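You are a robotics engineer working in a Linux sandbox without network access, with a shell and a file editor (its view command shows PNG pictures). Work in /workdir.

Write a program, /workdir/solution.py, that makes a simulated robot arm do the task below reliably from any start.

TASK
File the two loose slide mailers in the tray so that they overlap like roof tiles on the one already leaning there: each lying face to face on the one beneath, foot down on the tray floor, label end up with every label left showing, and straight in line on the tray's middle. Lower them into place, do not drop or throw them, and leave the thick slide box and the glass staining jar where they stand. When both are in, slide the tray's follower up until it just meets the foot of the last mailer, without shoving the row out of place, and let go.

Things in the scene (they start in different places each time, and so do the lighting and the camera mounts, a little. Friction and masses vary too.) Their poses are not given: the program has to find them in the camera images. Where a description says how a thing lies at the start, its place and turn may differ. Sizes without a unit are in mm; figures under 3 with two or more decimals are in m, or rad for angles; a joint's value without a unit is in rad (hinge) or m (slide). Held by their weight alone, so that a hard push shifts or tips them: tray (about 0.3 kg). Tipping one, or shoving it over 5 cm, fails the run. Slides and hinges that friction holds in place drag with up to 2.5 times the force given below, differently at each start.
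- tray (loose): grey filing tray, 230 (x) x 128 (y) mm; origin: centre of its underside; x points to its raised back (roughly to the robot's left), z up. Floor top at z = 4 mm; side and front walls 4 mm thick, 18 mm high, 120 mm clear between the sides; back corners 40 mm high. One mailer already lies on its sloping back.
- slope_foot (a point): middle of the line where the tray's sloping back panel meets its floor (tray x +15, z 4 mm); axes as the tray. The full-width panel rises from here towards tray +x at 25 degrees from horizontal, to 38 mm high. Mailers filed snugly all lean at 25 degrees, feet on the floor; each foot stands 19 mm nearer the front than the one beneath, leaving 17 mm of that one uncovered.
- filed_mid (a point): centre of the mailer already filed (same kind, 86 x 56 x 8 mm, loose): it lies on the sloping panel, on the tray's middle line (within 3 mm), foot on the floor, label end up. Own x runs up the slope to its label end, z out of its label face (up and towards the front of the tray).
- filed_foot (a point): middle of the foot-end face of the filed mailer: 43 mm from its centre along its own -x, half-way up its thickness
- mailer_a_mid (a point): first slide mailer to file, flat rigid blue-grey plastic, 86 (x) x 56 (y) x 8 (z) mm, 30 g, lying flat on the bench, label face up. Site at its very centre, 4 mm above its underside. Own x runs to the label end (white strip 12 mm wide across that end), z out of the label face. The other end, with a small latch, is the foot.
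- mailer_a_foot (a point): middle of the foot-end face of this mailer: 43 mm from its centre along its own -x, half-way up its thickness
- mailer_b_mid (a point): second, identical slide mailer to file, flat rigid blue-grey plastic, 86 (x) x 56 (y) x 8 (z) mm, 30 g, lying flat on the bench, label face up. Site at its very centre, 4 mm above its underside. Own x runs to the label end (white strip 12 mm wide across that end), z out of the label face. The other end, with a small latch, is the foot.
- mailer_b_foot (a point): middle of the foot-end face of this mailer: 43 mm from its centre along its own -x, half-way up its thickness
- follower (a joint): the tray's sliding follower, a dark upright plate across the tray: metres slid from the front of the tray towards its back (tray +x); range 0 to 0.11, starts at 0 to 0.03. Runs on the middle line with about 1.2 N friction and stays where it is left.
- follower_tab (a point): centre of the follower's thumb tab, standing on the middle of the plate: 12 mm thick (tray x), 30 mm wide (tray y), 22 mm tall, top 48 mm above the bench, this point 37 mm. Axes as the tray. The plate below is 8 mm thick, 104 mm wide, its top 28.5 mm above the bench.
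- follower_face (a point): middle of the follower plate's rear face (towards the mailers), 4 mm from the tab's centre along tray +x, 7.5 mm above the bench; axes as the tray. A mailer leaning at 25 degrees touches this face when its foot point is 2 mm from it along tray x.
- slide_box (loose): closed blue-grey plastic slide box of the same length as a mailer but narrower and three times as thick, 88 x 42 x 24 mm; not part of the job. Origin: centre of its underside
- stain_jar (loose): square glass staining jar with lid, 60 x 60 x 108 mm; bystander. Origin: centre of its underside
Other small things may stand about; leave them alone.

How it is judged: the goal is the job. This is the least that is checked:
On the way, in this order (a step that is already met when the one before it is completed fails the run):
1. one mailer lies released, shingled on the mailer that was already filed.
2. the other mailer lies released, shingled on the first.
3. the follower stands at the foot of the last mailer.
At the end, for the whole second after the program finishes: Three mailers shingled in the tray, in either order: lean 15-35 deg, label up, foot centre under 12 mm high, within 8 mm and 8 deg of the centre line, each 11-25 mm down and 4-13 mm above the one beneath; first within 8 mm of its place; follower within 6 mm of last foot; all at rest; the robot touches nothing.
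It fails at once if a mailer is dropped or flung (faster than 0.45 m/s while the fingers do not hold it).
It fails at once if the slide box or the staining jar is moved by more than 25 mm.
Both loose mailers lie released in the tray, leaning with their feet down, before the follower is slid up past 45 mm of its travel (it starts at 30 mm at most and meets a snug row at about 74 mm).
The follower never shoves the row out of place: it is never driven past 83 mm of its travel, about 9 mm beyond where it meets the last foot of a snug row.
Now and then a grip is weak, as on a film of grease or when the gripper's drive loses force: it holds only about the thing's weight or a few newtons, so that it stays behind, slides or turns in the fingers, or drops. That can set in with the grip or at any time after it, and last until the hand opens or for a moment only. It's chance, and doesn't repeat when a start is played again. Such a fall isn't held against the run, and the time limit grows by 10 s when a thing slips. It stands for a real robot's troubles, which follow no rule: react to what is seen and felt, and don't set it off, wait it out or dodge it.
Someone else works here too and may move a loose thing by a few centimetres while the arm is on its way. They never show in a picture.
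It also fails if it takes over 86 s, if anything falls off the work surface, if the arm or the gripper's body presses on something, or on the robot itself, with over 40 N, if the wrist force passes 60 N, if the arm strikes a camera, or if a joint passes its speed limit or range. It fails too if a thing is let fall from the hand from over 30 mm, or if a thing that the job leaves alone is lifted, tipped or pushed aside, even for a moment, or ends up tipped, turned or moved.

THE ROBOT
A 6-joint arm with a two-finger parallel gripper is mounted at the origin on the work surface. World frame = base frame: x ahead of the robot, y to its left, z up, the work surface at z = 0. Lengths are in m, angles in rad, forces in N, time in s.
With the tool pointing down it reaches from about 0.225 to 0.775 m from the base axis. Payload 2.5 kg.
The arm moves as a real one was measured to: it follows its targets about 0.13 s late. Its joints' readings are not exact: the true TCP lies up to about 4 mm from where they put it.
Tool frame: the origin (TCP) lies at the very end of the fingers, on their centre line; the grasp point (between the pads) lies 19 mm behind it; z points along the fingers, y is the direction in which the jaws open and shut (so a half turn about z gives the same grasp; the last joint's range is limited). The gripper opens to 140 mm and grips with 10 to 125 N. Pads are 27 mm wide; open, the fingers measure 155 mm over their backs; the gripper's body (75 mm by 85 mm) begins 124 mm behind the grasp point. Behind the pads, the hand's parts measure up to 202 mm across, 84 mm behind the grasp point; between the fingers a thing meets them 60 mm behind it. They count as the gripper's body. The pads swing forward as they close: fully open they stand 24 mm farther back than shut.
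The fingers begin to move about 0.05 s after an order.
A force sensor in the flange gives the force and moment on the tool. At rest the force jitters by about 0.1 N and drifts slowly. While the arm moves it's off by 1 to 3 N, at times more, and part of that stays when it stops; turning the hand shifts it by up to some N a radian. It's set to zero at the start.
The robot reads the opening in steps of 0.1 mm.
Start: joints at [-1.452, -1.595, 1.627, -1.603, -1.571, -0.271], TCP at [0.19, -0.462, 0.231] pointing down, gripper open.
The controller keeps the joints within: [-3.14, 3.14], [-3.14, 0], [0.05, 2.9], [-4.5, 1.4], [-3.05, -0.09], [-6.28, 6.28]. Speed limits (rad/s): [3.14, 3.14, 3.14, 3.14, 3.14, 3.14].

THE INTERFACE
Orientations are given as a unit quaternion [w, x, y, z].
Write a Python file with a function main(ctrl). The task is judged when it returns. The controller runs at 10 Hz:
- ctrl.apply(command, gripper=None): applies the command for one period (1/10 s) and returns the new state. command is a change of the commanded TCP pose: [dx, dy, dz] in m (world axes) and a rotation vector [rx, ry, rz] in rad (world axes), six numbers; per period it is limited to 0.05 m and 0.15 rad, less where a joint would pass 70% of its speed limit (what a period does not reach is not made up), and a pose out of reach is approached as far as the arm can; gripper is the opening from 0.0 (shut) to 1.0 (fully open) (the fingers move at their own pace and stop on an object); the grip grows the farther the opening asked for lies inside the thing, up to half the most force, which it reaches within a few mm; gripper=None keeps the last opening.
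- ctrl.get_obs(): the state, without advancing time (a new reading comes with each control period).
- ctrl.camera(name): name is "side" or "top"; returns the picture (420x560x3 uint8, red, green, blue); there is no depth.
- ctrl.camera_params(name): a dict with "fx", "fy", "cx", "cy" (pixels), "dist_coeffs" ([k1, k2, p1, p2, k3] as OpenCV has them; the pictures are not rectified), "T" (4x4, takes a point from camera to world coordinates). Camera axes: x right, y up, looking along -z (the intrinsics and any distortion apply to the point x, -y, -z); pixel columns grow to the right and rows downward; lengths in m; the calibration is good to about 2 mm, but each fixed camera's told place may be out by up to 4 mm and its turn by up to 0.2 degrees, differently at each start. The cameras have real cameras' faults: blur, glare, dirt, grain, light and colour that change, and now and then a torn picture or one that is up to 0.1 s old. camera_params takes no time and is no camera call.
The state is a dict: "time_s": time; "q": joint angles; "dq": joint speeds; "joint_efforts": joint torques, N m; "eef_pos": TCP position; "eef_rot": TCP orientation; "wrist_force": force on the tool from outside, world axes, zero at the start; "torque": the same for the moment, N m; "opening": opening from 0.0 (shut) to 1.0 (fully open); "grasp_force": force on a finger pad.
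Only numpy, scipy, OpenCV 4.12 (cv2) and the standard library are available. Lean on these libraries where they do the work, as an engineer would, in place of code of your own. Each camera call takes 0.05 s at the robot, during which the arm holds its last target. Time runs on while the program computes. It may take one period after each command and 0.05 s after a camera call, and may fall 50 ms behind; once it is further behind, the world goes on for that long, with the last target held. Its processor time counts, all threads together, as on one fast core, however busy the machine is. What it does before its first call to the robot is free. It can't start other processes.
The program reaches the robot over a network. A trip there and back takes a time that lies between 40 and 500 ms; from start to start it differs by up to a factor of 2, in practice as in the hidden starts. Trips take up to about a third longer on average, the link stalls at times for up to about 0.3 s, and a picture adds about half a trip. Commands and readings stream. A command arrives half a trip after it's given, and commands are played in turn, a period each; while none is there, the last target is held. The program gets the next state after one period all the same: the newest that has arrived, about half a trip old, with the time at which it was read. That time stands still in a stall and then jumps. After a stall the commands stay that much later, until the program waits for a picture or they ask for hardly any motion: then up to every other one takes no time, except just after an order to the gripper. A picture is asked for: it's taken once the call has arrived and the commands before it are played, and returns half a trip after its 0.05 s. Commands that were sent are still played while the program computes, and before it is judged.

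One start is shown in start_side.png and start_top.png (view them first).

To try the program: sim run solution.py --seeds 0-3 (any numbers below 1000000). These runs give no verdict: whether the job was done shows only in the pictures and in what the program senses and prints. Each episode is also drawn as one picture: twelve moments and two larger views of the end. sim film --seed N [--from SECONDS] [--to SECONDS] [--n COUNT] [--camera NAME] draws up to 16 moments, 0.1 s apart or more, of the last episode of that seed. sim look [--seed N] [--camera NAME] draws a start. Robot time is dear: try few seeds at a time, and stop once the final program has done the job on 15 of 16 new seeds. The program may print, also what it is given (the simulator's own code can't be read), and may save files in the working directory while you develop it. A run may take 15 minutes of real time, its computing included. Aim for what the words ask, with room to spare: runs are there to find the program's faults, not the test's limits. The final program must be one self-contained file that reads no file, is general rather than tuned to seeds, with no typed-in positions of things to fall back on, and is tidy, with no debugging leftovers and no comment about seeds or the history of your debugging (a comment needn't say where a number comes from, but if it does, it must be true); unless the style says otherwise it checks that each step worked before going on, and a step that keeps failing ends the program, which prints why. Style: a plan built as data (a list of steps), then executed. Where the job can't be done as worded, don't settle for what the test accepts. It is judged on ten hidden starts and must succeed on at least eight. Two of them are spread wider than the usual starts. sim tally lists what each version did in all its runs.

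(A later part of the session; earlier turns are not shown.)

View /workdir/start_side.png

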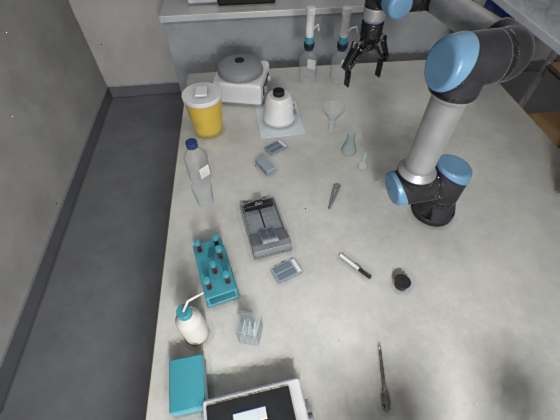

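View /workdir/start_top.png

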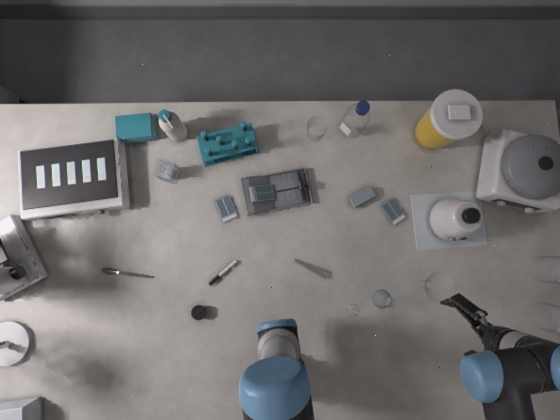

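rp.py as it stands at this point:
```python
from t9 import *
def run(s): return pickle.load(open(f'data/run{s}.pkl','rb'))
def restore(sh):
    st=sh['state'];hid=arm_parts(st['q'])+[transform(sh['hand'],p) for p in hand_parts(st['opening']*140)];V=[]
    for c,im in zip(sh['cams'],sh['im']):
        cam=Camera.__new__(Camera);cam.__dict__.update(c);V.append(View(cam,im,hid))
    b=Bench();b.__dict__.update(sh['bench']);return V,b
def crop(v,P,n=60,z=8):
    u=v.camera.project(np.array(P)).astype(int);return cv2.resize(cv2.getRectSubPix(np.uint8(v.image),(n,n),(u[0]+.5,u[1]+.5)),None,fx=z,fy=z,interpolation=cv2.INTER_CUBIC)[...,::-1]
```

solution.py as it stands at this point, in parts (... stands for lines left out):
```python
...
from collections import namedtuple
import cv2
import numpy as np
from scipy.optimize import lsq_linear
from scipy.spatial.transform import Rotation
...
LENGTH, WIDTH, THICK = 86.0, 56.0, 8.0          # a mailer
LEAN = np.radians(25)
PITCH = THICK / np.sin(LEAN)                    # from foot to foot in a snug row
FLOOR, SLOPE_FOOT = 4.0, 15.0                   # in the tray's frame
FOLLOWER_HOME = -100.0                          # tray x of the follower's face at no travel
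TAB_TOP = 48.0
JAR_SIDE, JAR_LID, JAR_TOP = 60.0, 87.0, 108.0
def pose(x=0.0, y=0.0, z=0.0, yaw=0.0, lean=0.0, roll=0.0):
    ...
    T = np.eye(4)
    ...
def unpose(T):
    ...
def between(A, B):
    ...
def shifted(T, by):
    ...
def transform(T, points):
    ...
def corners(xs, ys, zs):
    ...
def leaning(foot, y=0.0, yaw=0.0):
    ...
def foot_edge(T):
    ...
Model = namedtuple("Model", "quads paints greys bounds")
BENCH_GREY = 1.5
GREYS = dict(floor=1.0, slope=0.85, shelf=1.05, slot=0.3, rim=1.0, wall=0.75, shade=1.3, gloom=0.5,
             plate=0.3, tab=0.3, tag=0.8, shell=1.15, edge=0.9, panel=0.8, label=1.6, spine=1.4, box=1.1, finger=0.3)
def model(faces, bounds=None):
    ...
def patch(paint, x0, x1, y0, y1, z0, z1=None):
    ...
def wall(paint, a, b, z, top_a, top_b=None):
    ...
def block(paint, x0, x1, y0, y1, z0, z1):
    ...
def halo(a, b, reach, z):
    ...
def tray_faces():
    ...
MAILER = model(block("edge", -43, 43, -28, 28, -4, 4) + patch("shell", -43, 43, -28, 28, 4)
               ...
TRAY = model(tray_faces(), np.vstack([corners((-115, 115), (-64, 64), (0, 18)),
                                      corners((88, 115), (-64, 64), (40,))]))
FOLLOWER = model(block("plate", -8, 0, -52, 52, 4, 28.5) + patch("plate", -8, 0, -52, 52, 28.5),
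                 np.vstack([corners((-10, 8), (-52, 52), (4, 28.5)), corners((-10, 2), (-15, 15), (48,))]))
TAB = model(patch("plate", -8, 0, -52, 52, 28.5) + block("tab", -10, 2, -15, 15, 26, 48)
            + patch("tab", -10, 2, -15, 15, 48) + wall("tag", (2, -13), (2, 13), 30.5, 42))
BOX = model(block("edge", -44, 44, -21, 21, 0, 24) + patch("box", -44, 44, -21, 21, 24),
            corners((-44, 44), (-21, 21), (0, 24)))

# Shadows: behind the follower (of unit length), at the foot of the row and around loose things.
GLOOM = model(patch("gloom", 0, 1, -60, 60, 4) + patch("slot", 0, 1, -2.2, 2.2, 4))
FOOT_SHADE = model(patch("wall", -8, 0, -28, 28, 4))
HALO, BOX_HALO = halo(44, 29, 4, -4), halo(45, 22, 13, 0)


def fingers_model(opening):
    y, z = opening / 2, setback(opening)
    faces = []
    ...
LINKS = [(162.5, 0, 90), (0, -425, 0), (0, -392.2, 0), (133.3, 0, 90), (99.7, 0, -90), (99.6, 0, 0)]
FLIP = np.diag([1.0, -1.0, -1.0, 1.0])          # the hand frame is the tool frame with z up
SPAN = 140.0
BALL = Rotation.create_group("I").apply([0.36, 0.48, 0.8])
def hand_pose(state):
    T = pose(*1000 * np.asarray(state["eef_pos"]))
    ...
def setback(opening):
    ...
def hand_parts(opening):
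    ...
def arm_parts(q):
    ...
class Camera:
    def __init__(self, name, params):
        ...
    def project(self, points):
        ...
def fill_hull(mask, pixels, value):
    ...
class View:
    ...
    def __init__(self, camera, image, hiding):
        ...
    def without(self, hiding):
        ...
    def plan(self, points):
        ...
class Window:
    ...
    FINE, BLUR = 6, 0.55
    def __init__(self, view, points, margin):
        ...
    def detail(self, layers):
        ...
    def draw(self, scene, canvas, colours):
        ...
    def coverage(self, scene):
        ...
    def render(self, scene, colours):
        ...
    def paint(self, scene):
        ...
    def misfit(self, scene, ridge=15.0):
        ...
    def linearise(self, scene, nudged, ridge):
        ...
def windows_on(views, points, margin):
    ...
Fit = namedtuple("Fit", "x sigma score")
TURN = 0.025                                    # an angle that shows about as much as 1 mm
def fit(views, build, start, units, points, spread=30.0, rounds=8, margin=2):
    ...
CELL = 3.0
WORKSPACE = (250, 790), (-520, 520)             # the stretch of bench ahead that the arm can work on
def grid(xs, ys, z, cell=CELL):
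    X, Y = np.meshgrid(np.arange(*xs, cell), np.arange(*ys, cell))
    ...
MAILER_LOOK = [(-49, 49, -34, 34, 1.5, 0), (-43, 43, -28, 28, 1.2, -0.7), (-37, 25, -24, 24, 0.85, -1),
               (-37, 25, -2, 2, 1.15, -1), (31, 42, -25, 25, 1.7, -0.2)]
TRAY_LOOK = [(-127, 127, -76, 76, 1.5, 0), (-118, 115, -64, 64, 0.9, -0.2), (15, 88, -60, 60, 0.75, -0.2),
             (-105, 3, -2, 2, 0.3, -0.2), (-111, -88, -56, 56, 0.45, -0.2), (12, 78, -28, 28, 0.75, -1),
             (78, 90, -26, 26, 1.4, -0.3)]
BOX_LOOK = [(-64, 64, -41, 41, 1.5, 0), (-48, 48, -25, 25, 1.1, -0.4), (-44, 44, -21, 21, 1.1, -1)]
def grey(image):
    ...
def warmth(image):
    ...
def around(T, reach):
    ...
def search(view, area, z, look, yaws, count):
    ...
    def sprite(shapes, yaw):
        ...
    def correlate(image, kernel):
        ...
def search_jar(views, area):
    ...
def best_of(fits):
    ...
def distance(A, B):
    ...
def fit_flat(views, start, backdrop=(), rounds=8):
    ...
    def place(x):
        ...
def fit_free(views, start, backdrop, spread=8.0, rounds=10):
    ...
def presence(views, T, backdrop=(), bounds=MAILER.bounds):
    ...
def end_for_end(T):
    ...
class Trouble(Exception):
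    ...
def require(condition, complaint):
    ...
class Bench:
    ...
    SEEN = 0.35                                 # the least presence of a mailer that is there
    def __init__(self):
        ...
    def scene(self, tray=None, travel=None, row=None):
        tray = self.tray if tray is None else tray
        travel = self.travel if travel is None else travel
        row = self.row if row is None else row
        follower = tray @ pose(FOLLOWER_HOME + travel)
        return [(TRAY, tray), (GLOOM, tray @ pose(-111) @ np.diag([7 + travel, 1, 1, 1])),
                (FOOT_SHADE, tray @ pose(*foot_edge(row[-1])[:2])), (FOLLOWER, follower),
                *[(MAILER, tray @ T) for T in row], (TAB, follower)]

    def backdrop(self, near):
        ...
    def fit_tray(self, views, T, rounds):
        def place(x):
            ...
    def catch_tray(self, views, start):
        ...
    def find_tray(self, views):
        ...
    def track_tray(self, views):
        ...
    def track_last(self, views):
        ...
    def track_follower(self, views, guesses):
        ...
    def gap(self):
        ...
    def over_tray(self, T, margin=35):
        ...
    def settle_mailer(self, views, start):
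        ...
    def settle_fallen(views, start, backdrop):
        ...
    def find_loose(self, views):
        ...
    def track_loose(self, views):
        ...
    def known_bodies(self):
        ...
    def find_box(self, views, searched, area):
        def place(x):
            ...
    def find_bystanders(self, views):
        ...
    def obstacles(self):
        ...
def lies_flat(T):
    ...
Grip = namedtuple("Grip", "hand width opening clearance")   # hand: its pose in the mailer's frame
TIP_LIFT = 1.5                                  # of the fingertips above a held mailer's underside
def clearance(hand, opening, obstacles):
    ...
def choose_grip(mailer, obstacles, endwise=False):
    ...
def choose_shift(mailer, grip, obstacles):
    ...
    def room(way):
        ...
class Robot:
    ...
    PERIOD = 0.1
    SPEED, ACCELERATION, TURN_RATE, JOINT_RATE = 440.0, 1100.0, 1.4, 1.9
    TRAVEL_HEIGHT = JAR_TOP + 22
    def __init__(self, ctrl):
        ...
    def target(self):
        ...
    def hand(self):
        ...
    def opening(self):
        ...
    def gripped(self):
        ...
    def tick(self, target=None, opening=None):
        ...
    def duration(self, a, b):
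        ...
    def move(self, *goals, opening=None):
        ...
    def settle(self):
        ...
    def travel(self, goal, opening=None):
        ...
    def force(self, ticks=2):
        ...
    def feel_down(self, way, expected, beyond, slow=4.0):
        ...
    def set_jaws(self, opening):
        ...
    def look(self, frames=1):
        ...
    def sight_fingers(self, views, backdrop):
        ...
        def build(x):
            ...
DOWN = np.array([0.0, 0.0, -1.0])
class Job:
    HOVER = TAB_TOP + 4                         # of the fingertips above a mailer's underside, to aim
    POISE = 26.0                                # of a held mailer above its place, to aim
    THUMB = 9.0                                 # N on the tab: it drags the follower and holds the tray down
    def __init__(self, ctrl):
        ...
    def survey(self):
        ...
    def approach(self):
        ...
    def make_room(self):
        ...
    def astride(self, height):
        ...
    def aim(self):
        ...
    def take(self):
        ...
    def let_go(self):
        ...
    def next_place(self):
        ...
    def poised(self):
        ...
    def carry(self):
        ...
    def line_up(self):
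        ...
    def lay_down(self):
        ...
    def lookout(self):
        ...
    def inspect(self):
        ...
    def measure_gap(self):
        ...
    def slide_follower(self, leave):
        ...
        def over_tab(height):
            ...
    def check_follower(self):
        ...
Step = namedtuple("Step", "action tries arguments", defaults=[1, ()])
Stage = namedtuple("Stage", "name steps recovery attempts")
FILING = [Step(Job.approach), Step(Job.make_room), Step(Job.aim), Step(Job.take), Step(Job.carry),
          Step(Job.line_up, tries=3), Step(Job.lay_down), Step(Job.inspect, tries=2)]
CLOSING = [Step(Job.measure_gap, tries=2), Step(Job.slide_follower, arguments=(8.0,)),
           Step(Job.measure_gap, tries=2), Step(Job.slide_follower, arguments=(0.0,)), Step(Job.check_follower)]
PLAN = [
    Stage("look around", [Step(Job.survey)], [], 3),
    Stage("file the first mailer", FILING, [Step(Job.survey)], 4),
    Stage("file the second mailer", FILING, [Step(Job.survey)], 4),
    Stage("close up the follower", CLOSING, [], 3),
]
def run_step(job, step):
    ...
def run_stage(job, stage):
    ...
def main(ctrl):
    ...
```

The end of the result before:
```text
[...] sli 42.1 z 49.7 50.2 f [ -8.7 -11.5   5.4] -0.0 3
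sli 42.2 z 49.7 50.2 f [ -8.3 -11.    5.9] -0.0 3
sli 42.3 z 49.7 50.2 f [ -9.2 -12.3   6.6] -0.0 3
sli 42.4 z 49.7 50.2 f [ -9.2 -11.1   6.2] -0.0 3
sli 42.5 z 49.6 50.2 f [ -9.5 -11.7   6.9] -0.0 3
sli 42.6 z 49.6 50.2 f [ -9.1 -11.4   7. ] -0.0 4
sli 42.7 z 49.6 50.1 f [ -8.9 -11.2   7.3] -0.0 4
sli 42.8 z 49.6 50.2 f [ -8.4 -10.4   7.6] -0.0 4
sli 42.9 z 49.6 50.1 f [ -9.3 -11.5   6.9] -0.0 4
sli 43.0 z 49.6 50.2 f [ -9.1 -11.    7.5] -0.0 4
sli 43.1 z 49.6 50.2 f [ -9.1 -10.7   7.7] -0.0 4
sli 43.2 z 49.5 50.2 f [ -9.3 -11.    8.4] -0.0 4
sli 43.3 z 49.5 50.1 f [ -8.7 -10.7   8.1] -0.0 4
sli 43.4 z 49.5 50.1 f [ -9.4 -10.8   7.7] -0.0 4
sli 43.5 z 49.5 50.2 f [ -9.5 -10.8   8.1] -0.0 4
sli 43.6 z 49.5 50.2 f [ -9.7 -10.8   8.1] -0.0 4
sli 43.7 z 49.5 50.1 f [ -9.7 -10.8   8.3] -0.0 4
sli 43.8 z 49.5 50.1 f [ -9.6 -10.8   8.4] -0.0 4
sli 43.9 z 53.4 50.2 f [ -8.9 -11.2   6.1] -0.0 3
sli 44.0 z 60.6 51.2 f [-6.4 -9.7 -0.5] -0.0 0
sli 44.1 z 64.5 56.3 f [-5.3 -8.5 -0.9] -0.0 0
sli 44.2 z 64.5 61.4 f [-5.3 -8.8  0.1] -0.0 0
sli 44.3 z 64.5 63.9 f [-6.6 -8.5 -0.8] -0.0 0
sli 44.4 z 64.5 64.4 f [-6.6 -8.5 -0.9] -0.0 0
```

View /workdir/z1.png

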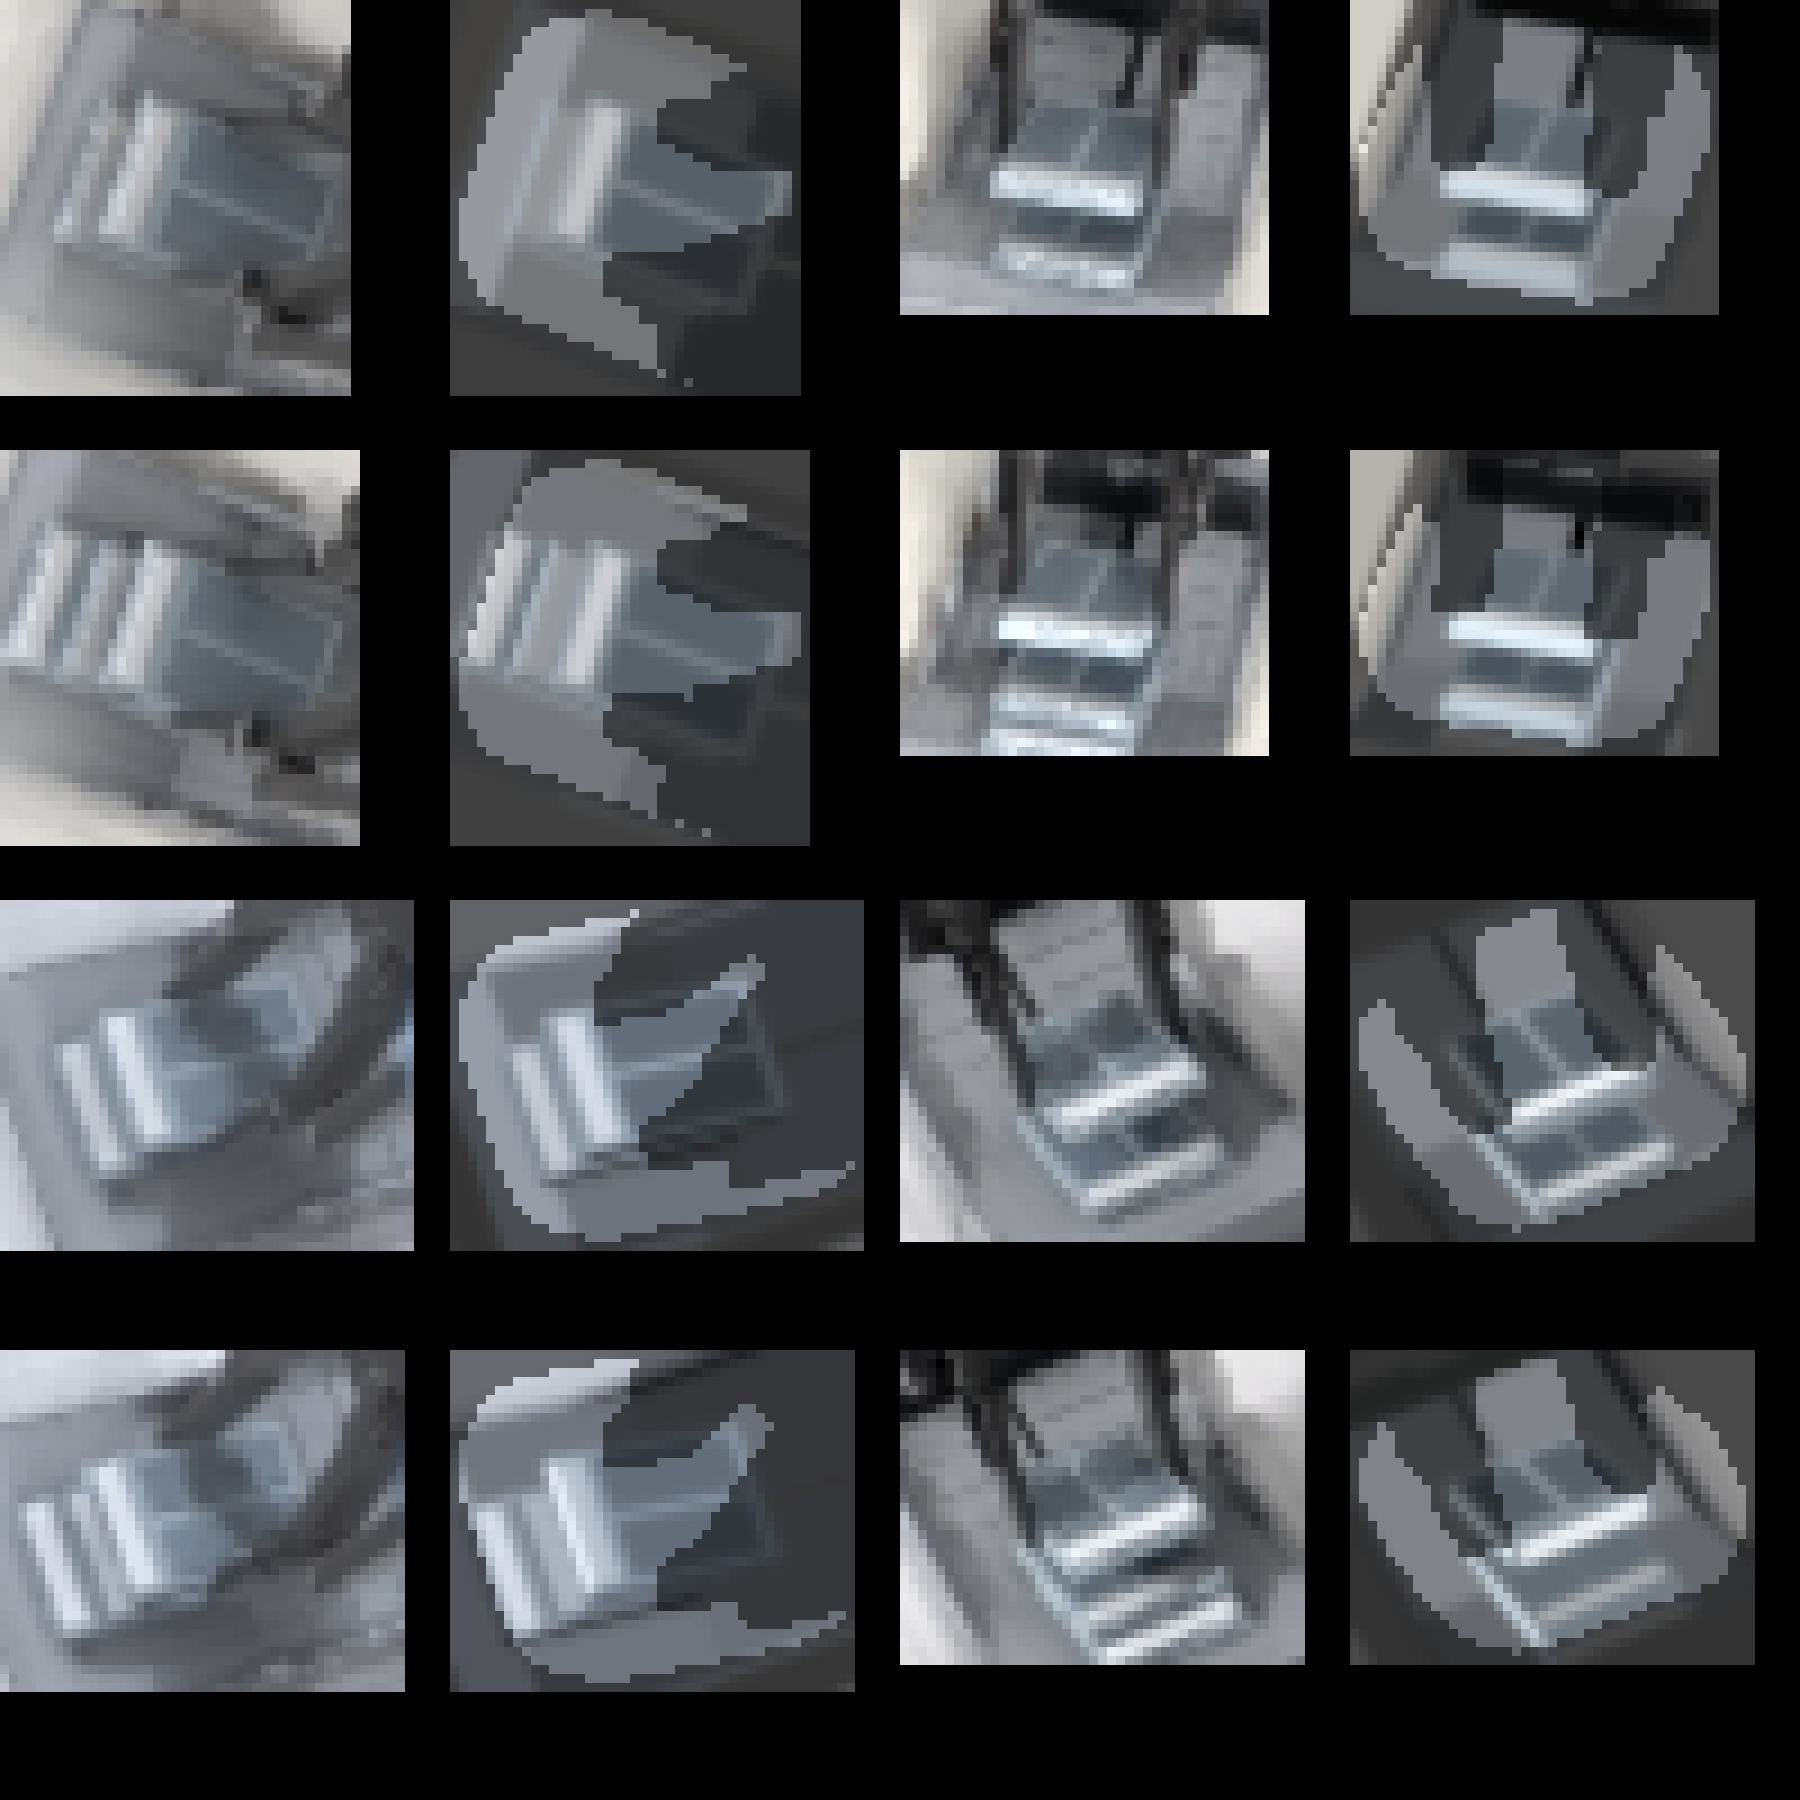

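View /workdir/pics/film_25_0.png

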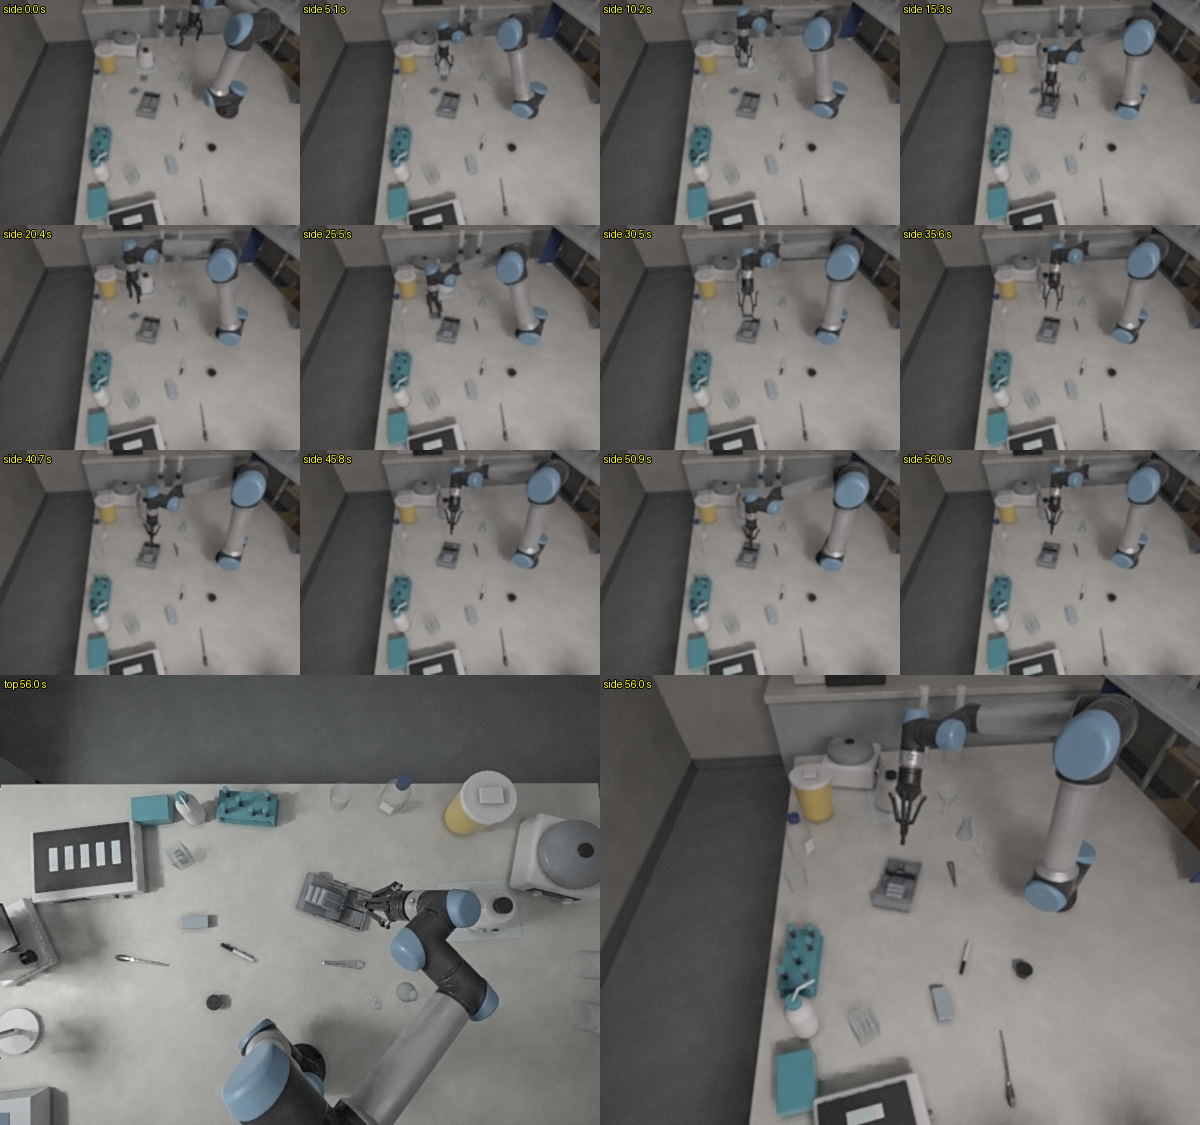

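```bash
cd /workdir; python3 - <<'E'
from rp import *
ims=[]
for s,c in((3,(538,338)),(5,(482,390)),(16,(414,357)),(10,(443,293)),(14,(563,274))):
    ims.append(crop(views(s)[1],(*c,4),48,8))
for s in (1,4,7,9,12,13,15,17,18,19):
    V=views(s);b=Bench();b.find_tray(V);ims.append(crop(V[1],(b.tray@b.row[0])[:3,3],32,12))
for s in (0,1):
  for sh in [x for x in run(s)['shots'] if x['step']=='aim'][:2]:
    V,b=restore(sh);F=fingers_model(76);hand=sh['hand']
    v=View(V[1].camera,V[1].image,[]);P=transform(hand,F.bounds);bd=lambda x:b.backdrop(b.loose[0])+[(MAILER,T) for T in b.loose]+[(F,shifted(hand,(*x,0)))]
    f=fit([v],bd,(0,0),(1,1),P,margin=3,rounds=15);ims+=show(v,bd(f.x),P,48,8,4)
V,b=restore(run(0)['shots'][-1])
for v in V:ims.append(crop(v,(b.tray@b.row[-1])[:3,3],64,6))
cv2.imwrite('z1.png',vis.tile(ims,5))
E
```

View /workdir/z1.png

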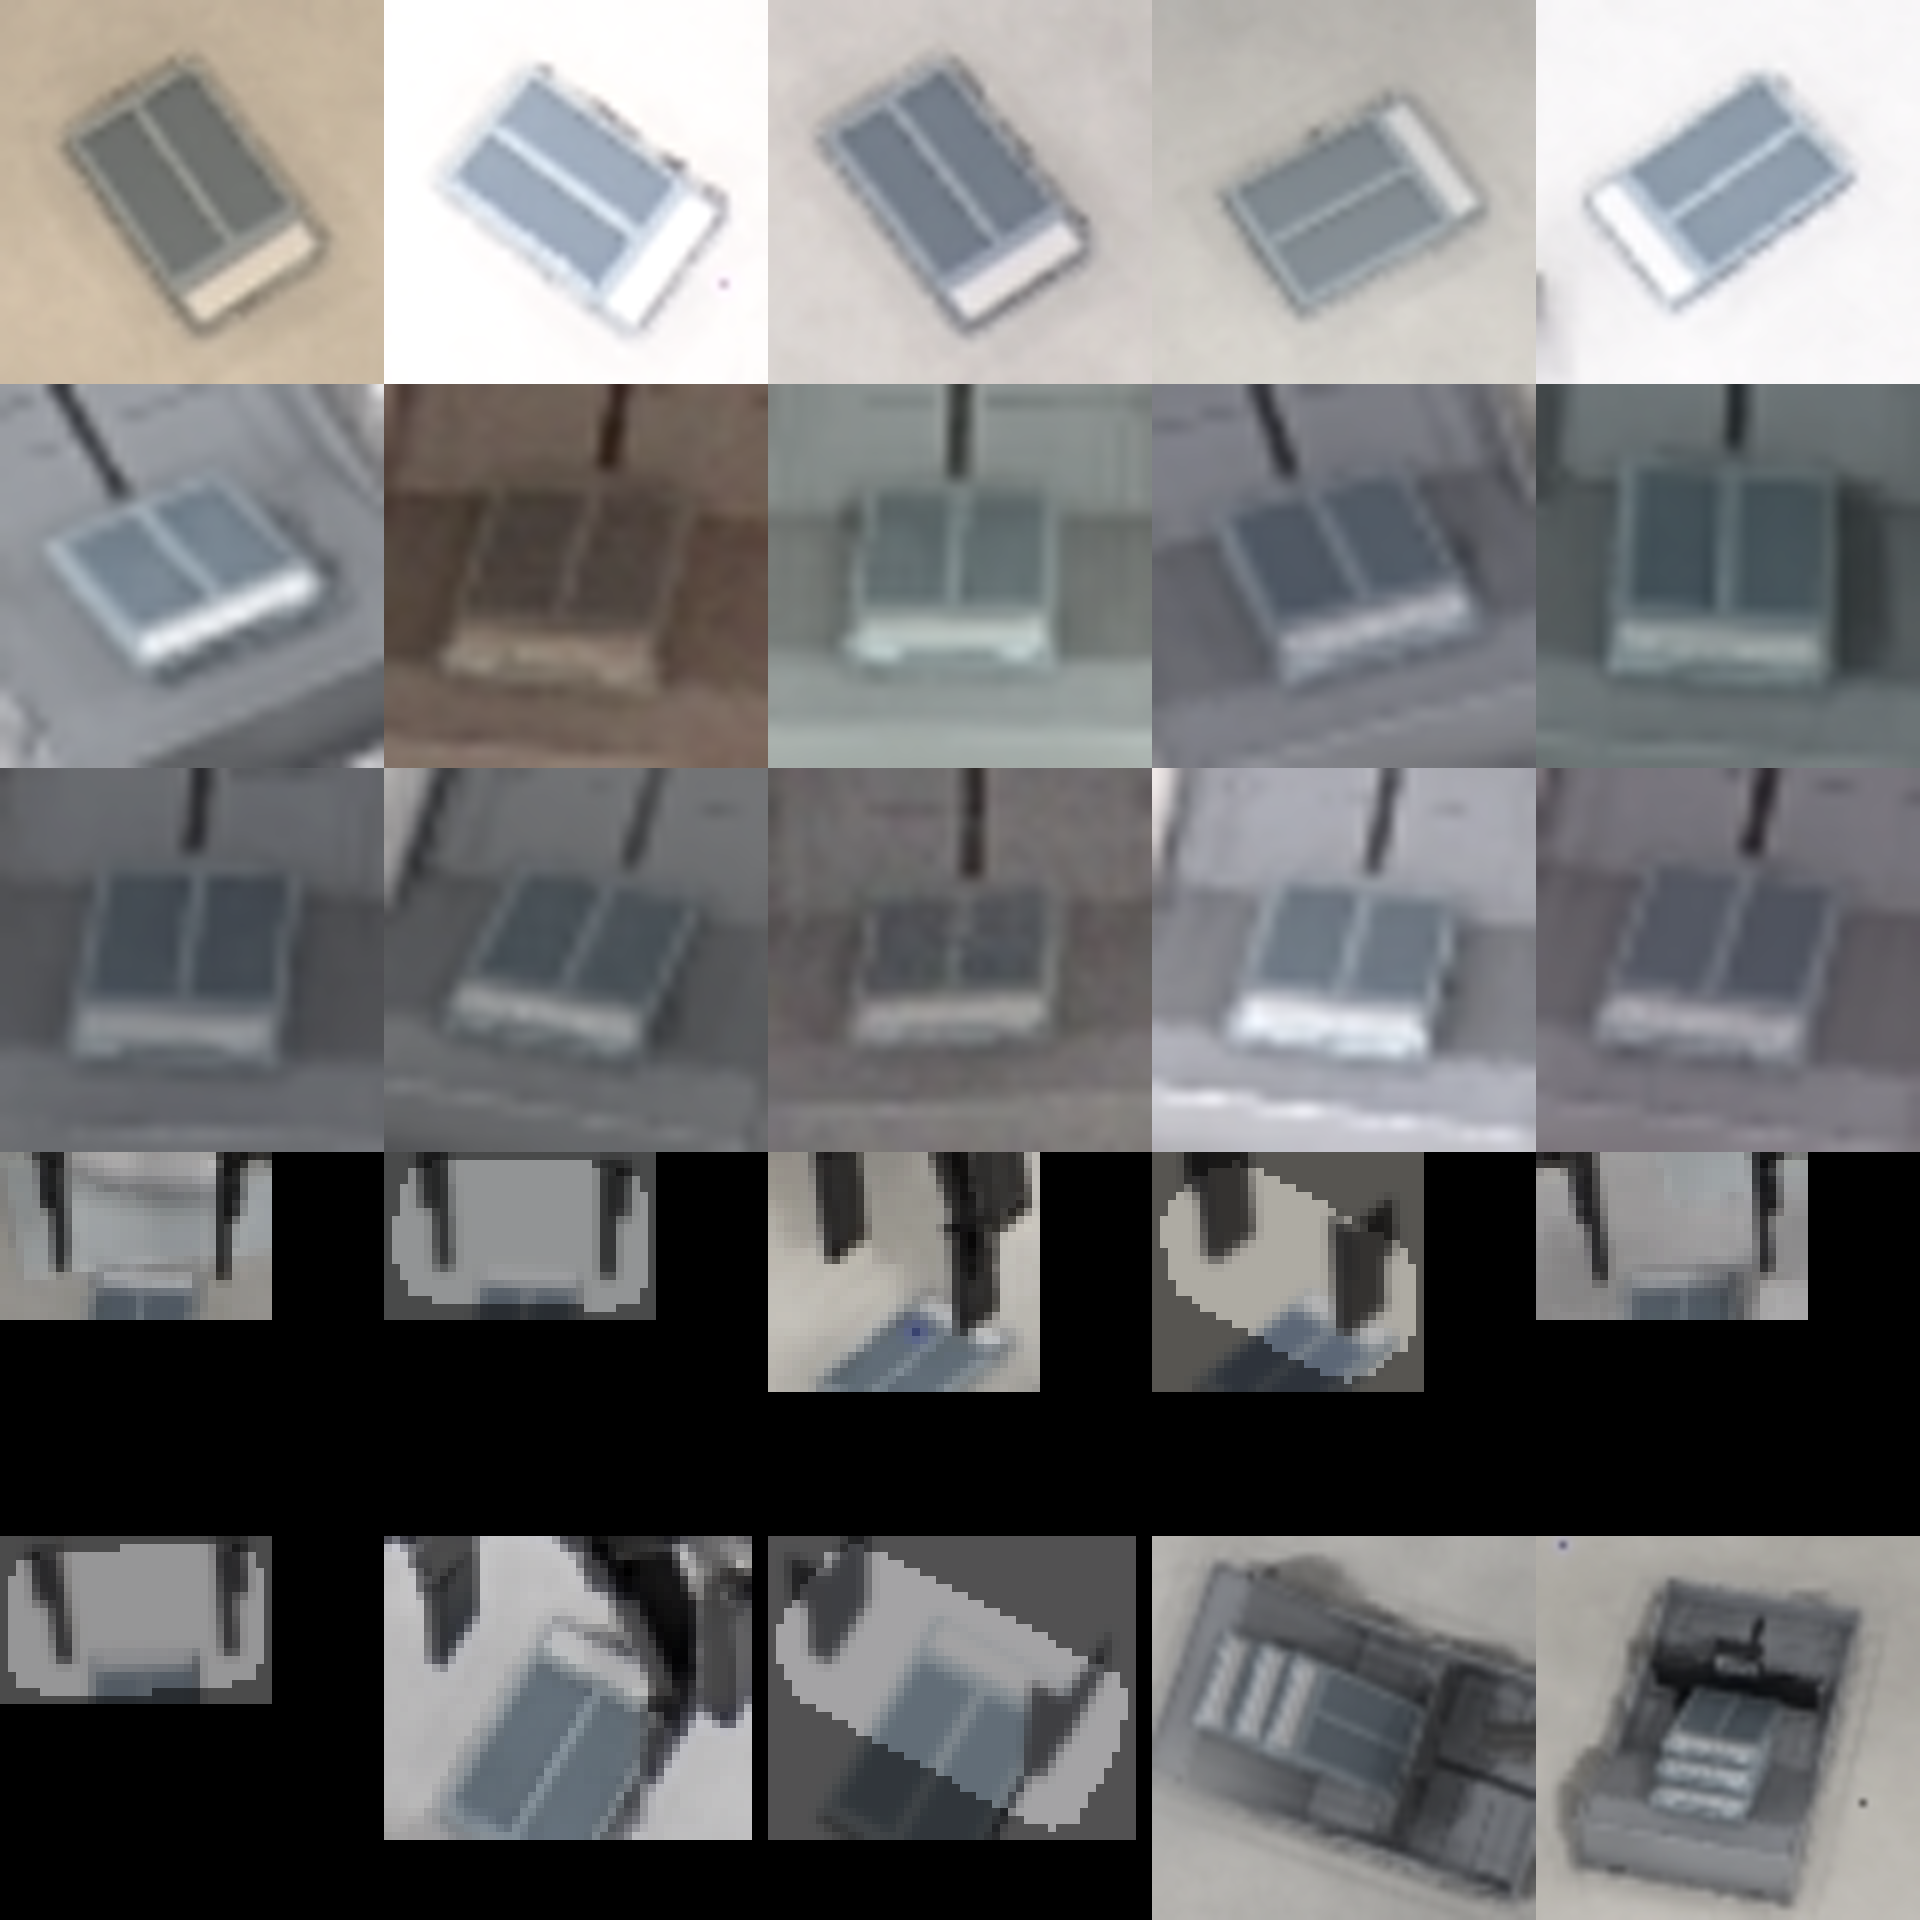

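```bash
cd /workdir; cat > t10.py <<'E'
from rp import *
import sys
gam=float(sys.argv[1]);Window.BLUR=float(sys.argv[2]);ridge=float(sys.argv[3])
D=[]
for s in range(20):
    V=views(s);b=Bench();b.find_tray(V);b.find_loose(V);D.append((V,b))
def lin(v):v.image=np.float32(128*(v.image/128)**gam/gam);return v
for k in GREYS:GREYS[k]**=gam
GREYS['print']=1.1**gam;S.BENCH_GREY**=gam
for n in('TRAY','FOLLOWER','TAB','GLOOM','FOOT_SHADE','HALO','MAILER'):m=getattr(S,n);setattr(S,n,m._replace(greys=[g**gam for g in m.greys]))
o=[]
for s in(0,1):
  for sh in [x for x in run(s)['shots'] if x['step']=='aim'][:2]:
    V,b=restore(sh);hand=sh['hand'];v=lin(View(V[1].camera,V[1].image,[transform(hand,p) for p in hand_parts(76)[2::3]]));z=setback(76)
    def fm(e):
        f=[]
        for t,z0,z1 in((7.5,z+e,z+38),(14,z+38,z+70)):f+=block('finger',-13.5+e,13.5-e,38+e,38+t-e,z0,z1)+block('finger',-13.5+e,13.5-e,-38-t+e,-38-e,z0,z1)
        return model(f)
    f=fit([v],lambda x:[(S.MAILER,T) for T in b.loose]+[(fm(x[2]),shifted(hand,(*x[:2],0)))],(0,0,0),(1,1,.5),transform(hand,fingers_model(76).bounds),margin=3,rounds=15);o.append(f.x)
print(sys.argv[1:],'fingers',*o)
def mm(a,b,c,d,e,f,g,h,i,j,k,l):
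    return model(block("edge", -43, 43, -28, 28, -4, 4) + patch("shell", -43, 43, -28, 28, 4)+ patch("panel", a,b,c,d, 4) + patch("panel", a,b,-d,-c, 4)+ patch("label", e,f,-g,g, 4) + wall("spine", (43, -g), (43, g), h,i)+wall('print',(43,-j),(43,j),k,l))
g=np.array([-37,25,2.3,24.2,31,42,25,-3,3.5,16,-1.7,1.7]);gu=np.array([.5]*9+[1,.5,.5])
I=[]
for V,b in D:
    for i,v in enumerate(V):
        lin(v)
        for T in b.loose:I.append(['m',Window(v,transform(T,MAILER.bounds),2),np.zeros(3),np.array([1,1,TURN]),T])
        I.append(['t%d'%i,Window(v,transform(b.tray,TRAY.bounds),2),np.array([0,0,0,b.travel,min(foot_edge(b.row[0])[0],18),b.row[0][1,3]]),np.array([1,1,.01,1,1,1]),b])
def bd(k,x,M,e):
    if k=='m':T=e@pose(x[0],x[1],0,x[2]);return [(S.HALO,T),(M,T)]
    return [(M if m is S.MAILER else m,T) for m,T in e.scene(e.tray@pose(x[0],x[1],0,x[2]),x[3],[leaning(x[4],x[5])])]
for it in range(12):
    M=mm(*g);MD=[(mm(*g+d),mm(*g-d)) for d in np.diag(gu)];H=np.eye(len(g))*2;r=np.zeros(len(g));K=[];sc={}
    for k,w,x,u,e_ in I:
        n=len(x);J,e,s_=w.linearise(bd(k,x,M,e_),[(bd(k,x+d,M,e_),bd(k,x-d,M,e_)) for d in np.diag(u)]+[(bd(k,x,p,e_),bd(k,x,q,e_)) for p,q in MD],ridge)
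        P=np.linalg.pinv(J[:,:n]);G=J[:,n:]-J[:,:n]@(P@J[:,n:]);H+=G.T@G;r+=G.T@e;K.append((P@e,P@J[:,n:]));sc.setdefault(k,[]).append(s_)
    dg=np.linalg.solve(H,r);g+=dg*gu
    for i,(a,B) in zip(I,K):i[2]+=i[3]*np.clip(a-B@dg,-2,2)
print(g,{k:round(float(np.mean(v)),3) for k,v in sc.items()})
X=[np.array([i[2] for i in I if i[0]==k]) for k in('t0','t1')];np.set_printoptions(precision=1)
print(' foot top',X[0][:,4]-15,'\n foot side',X[1][:,4]-15,'\n gap diff',(X[0]-X[1])[:,4]-(X[0]-X[1])[:,3],'\n fol side',X[1][:,3])
E
(python3 t10.py 1 .55 1.5 >a1 & python3 t10.py 2.2 .55 1.5 >a2 & python3 t10.py 2.2 .55 6 >a3 & python3 t10.py 1 .55 6 >a4; wait); cat a1 a2 a3 a4
```

```text
['1', '.55', '1.5'] fingers [-1.2   5.24  1.18] [-1.54 -3.83  1.03] [-4.39  5.71  1.48] [ 2.07 -3.18  0.99]
[-37.72  24.06   2.4   24.25  29.88  39.86  24.17   0.62  10.68  14.66  -0.17   3.07] {'m': 0.871, 't0': 0.756, 't1': 0.826}
 foot top [1.  0.4 2.2 0.6 3.4 4.3 2.8 1.8 1.6 2.  3.1 2.  3.4 3.9 1.6 2.9 3.3 2.8 1.8 1.5] 
 foot side [-0.  -0.3  0.8  1.5  4.1 -0.4  0.3 -0.1 -1.2 -0.2  0.4  0.6 -0.4 -0.8  0.7  0.  -0.4 -0.7  0.4  0. ] 
 gap diff [-0.3 -1.   0.7 -3.2 -0.3  1.4  0.3 -0.5  1.6  1.9  1.3 -0.8  0.4  0.9  0.2  3.3  0.6 -0.1  0.6 -0. ] 
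 fol side [20.8 12.7  1.3  2.1  8.2  0.6  8.4 22.6 10.1 27.1 24.6  2.1  2.  -1.8 20.6 11.3 23.9 16.2 17.  14.7]
['2.2', '.55', '1.5'] fingers [-1.2   6.11  0.81] [-1.56 -3.84  0.54] [-4.47  5.27  0.7 ] [ 2.12 -2.98  0.72]
[-37.77  24.18   2.36  24.3   30.06  39.85  24.14   1.26   8.18  15.48  -0.48   4.09] {'m': 0.882, 't0': 0.784, 't1': 0.825}
 foot top [3.2 0.4 4.8 3.2 5.9 4.9 3.2 3.9 3.5 4.  4.5 3.  4.5 5.3 1.9 4.5 4.7 3.1 4.9 3.7] 
 foot side [ 0.3  0.6  1.   1.5  5.7 -0.1  0.6  0.1 -0.5  0.4  0.6  0.8  0.5 -0.2  1.1  0.6  0.1 -0.   0.9  0.4] 
 gap diff [ 2.3 -0.4  2.8 -1.8  1.8  1.9  0.9  1.   2.1  2.5  2.2 -1.3  0.3  1.7  1.2  2.8  1.3  0.4  2.5  0.4] 
 fol side [22.3 14.5  1.6  2.3  9.8  1.1  9.6 23.1 10.2 27.5 25.1  2.   2.2 -1.5 21.9 11.1 24.3 17.7 17.6 15.3]
['2.2', '.55', '6'] fingers [-1.2   6.11  0.81] [-1.56 -3.84  0.54] [-4.47  5.27  0.7 ] [ 2.12 -2.98  0.72]
[-37.82  23.9    2.42  24.22  29.79  39.74  24.14   1.37   5.83  15.4    1.79   4.5 ] {'m': 0.865, 't0': 0.767, 't1': 0.809}
 foot top [3.5 0.3 5.2 5.8 6.4 5.1 3.5 4.6 5.8 4.6 4.9 5.1 4.7 5.7 2.3 4.9 4.9 3.4 6.3 4.3] 
 foot side [0.8 0.2 1.8 2.  6.3 0.8 1.  0.7 1.8 0.7 1.3 1.4 0.9 0.2 1.  0.8 0.8 0.4 2.1 0.7] 
 gap diff [ 2.1 -0.   2.8 -0.3  1.2  1.2  1.4  1.1  2.4  3.3  1.7  0.9 -0.   1.6  1.8  3.1  0.7  0.8  2.9  0.4] 
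 fol side [22.3 14.5  1.6  2.1  9.4  1.1  9.4 23.1 10.2 27.6 25.   2.   2.2 -1.5 22.  10.9 24.3 17.9 17.7 15.3]
['1', '.55', '6'] fingers [-1.2   5.24  1.18] [-1.54 -3.83  1.03] [-4.39  5.71  1.48] [ 2.07 -3.18  0.99]
[-37.74  23.93   2.45  24.18  29.72  39.83  24.31   0.62   9.48  15.02   0.95   3.32] {'m': 0.849, 't0': 0.737, 't1': 0.806}
 foot top [2.1 0.1 3.8 3.2 4.6 4.4 2.8 2.6 3.1 2.8 3.7 3.1 3.6 4.5 1.7 3.3 3.8 2.7 3.4 2.1] 
 foot side [ 0.   0.1  1.2  1.3  4.2  0.2  0.6  0.1  1.1  0.3  0.9  1.   0.5 -0.3  1.   0.3  0.2 -0.3  1.5  0.4] 
 gap diff [ 1.3 -1.7  1.9 -1.2  0.4  0.9  0.7  0.1  0.7  2.5  1.1  1.  -0.4  1.   0.5  3.3  0.4  0.3  0.8 -0.1] 
 fol side [20.7 12.5  1.1  1.9  7.9  0.6  8.4 22.6 10.  27.1 24.6  2.1  1.9 -1.8 20.7 11.  23.9 16.2 16.9 14.6]
```

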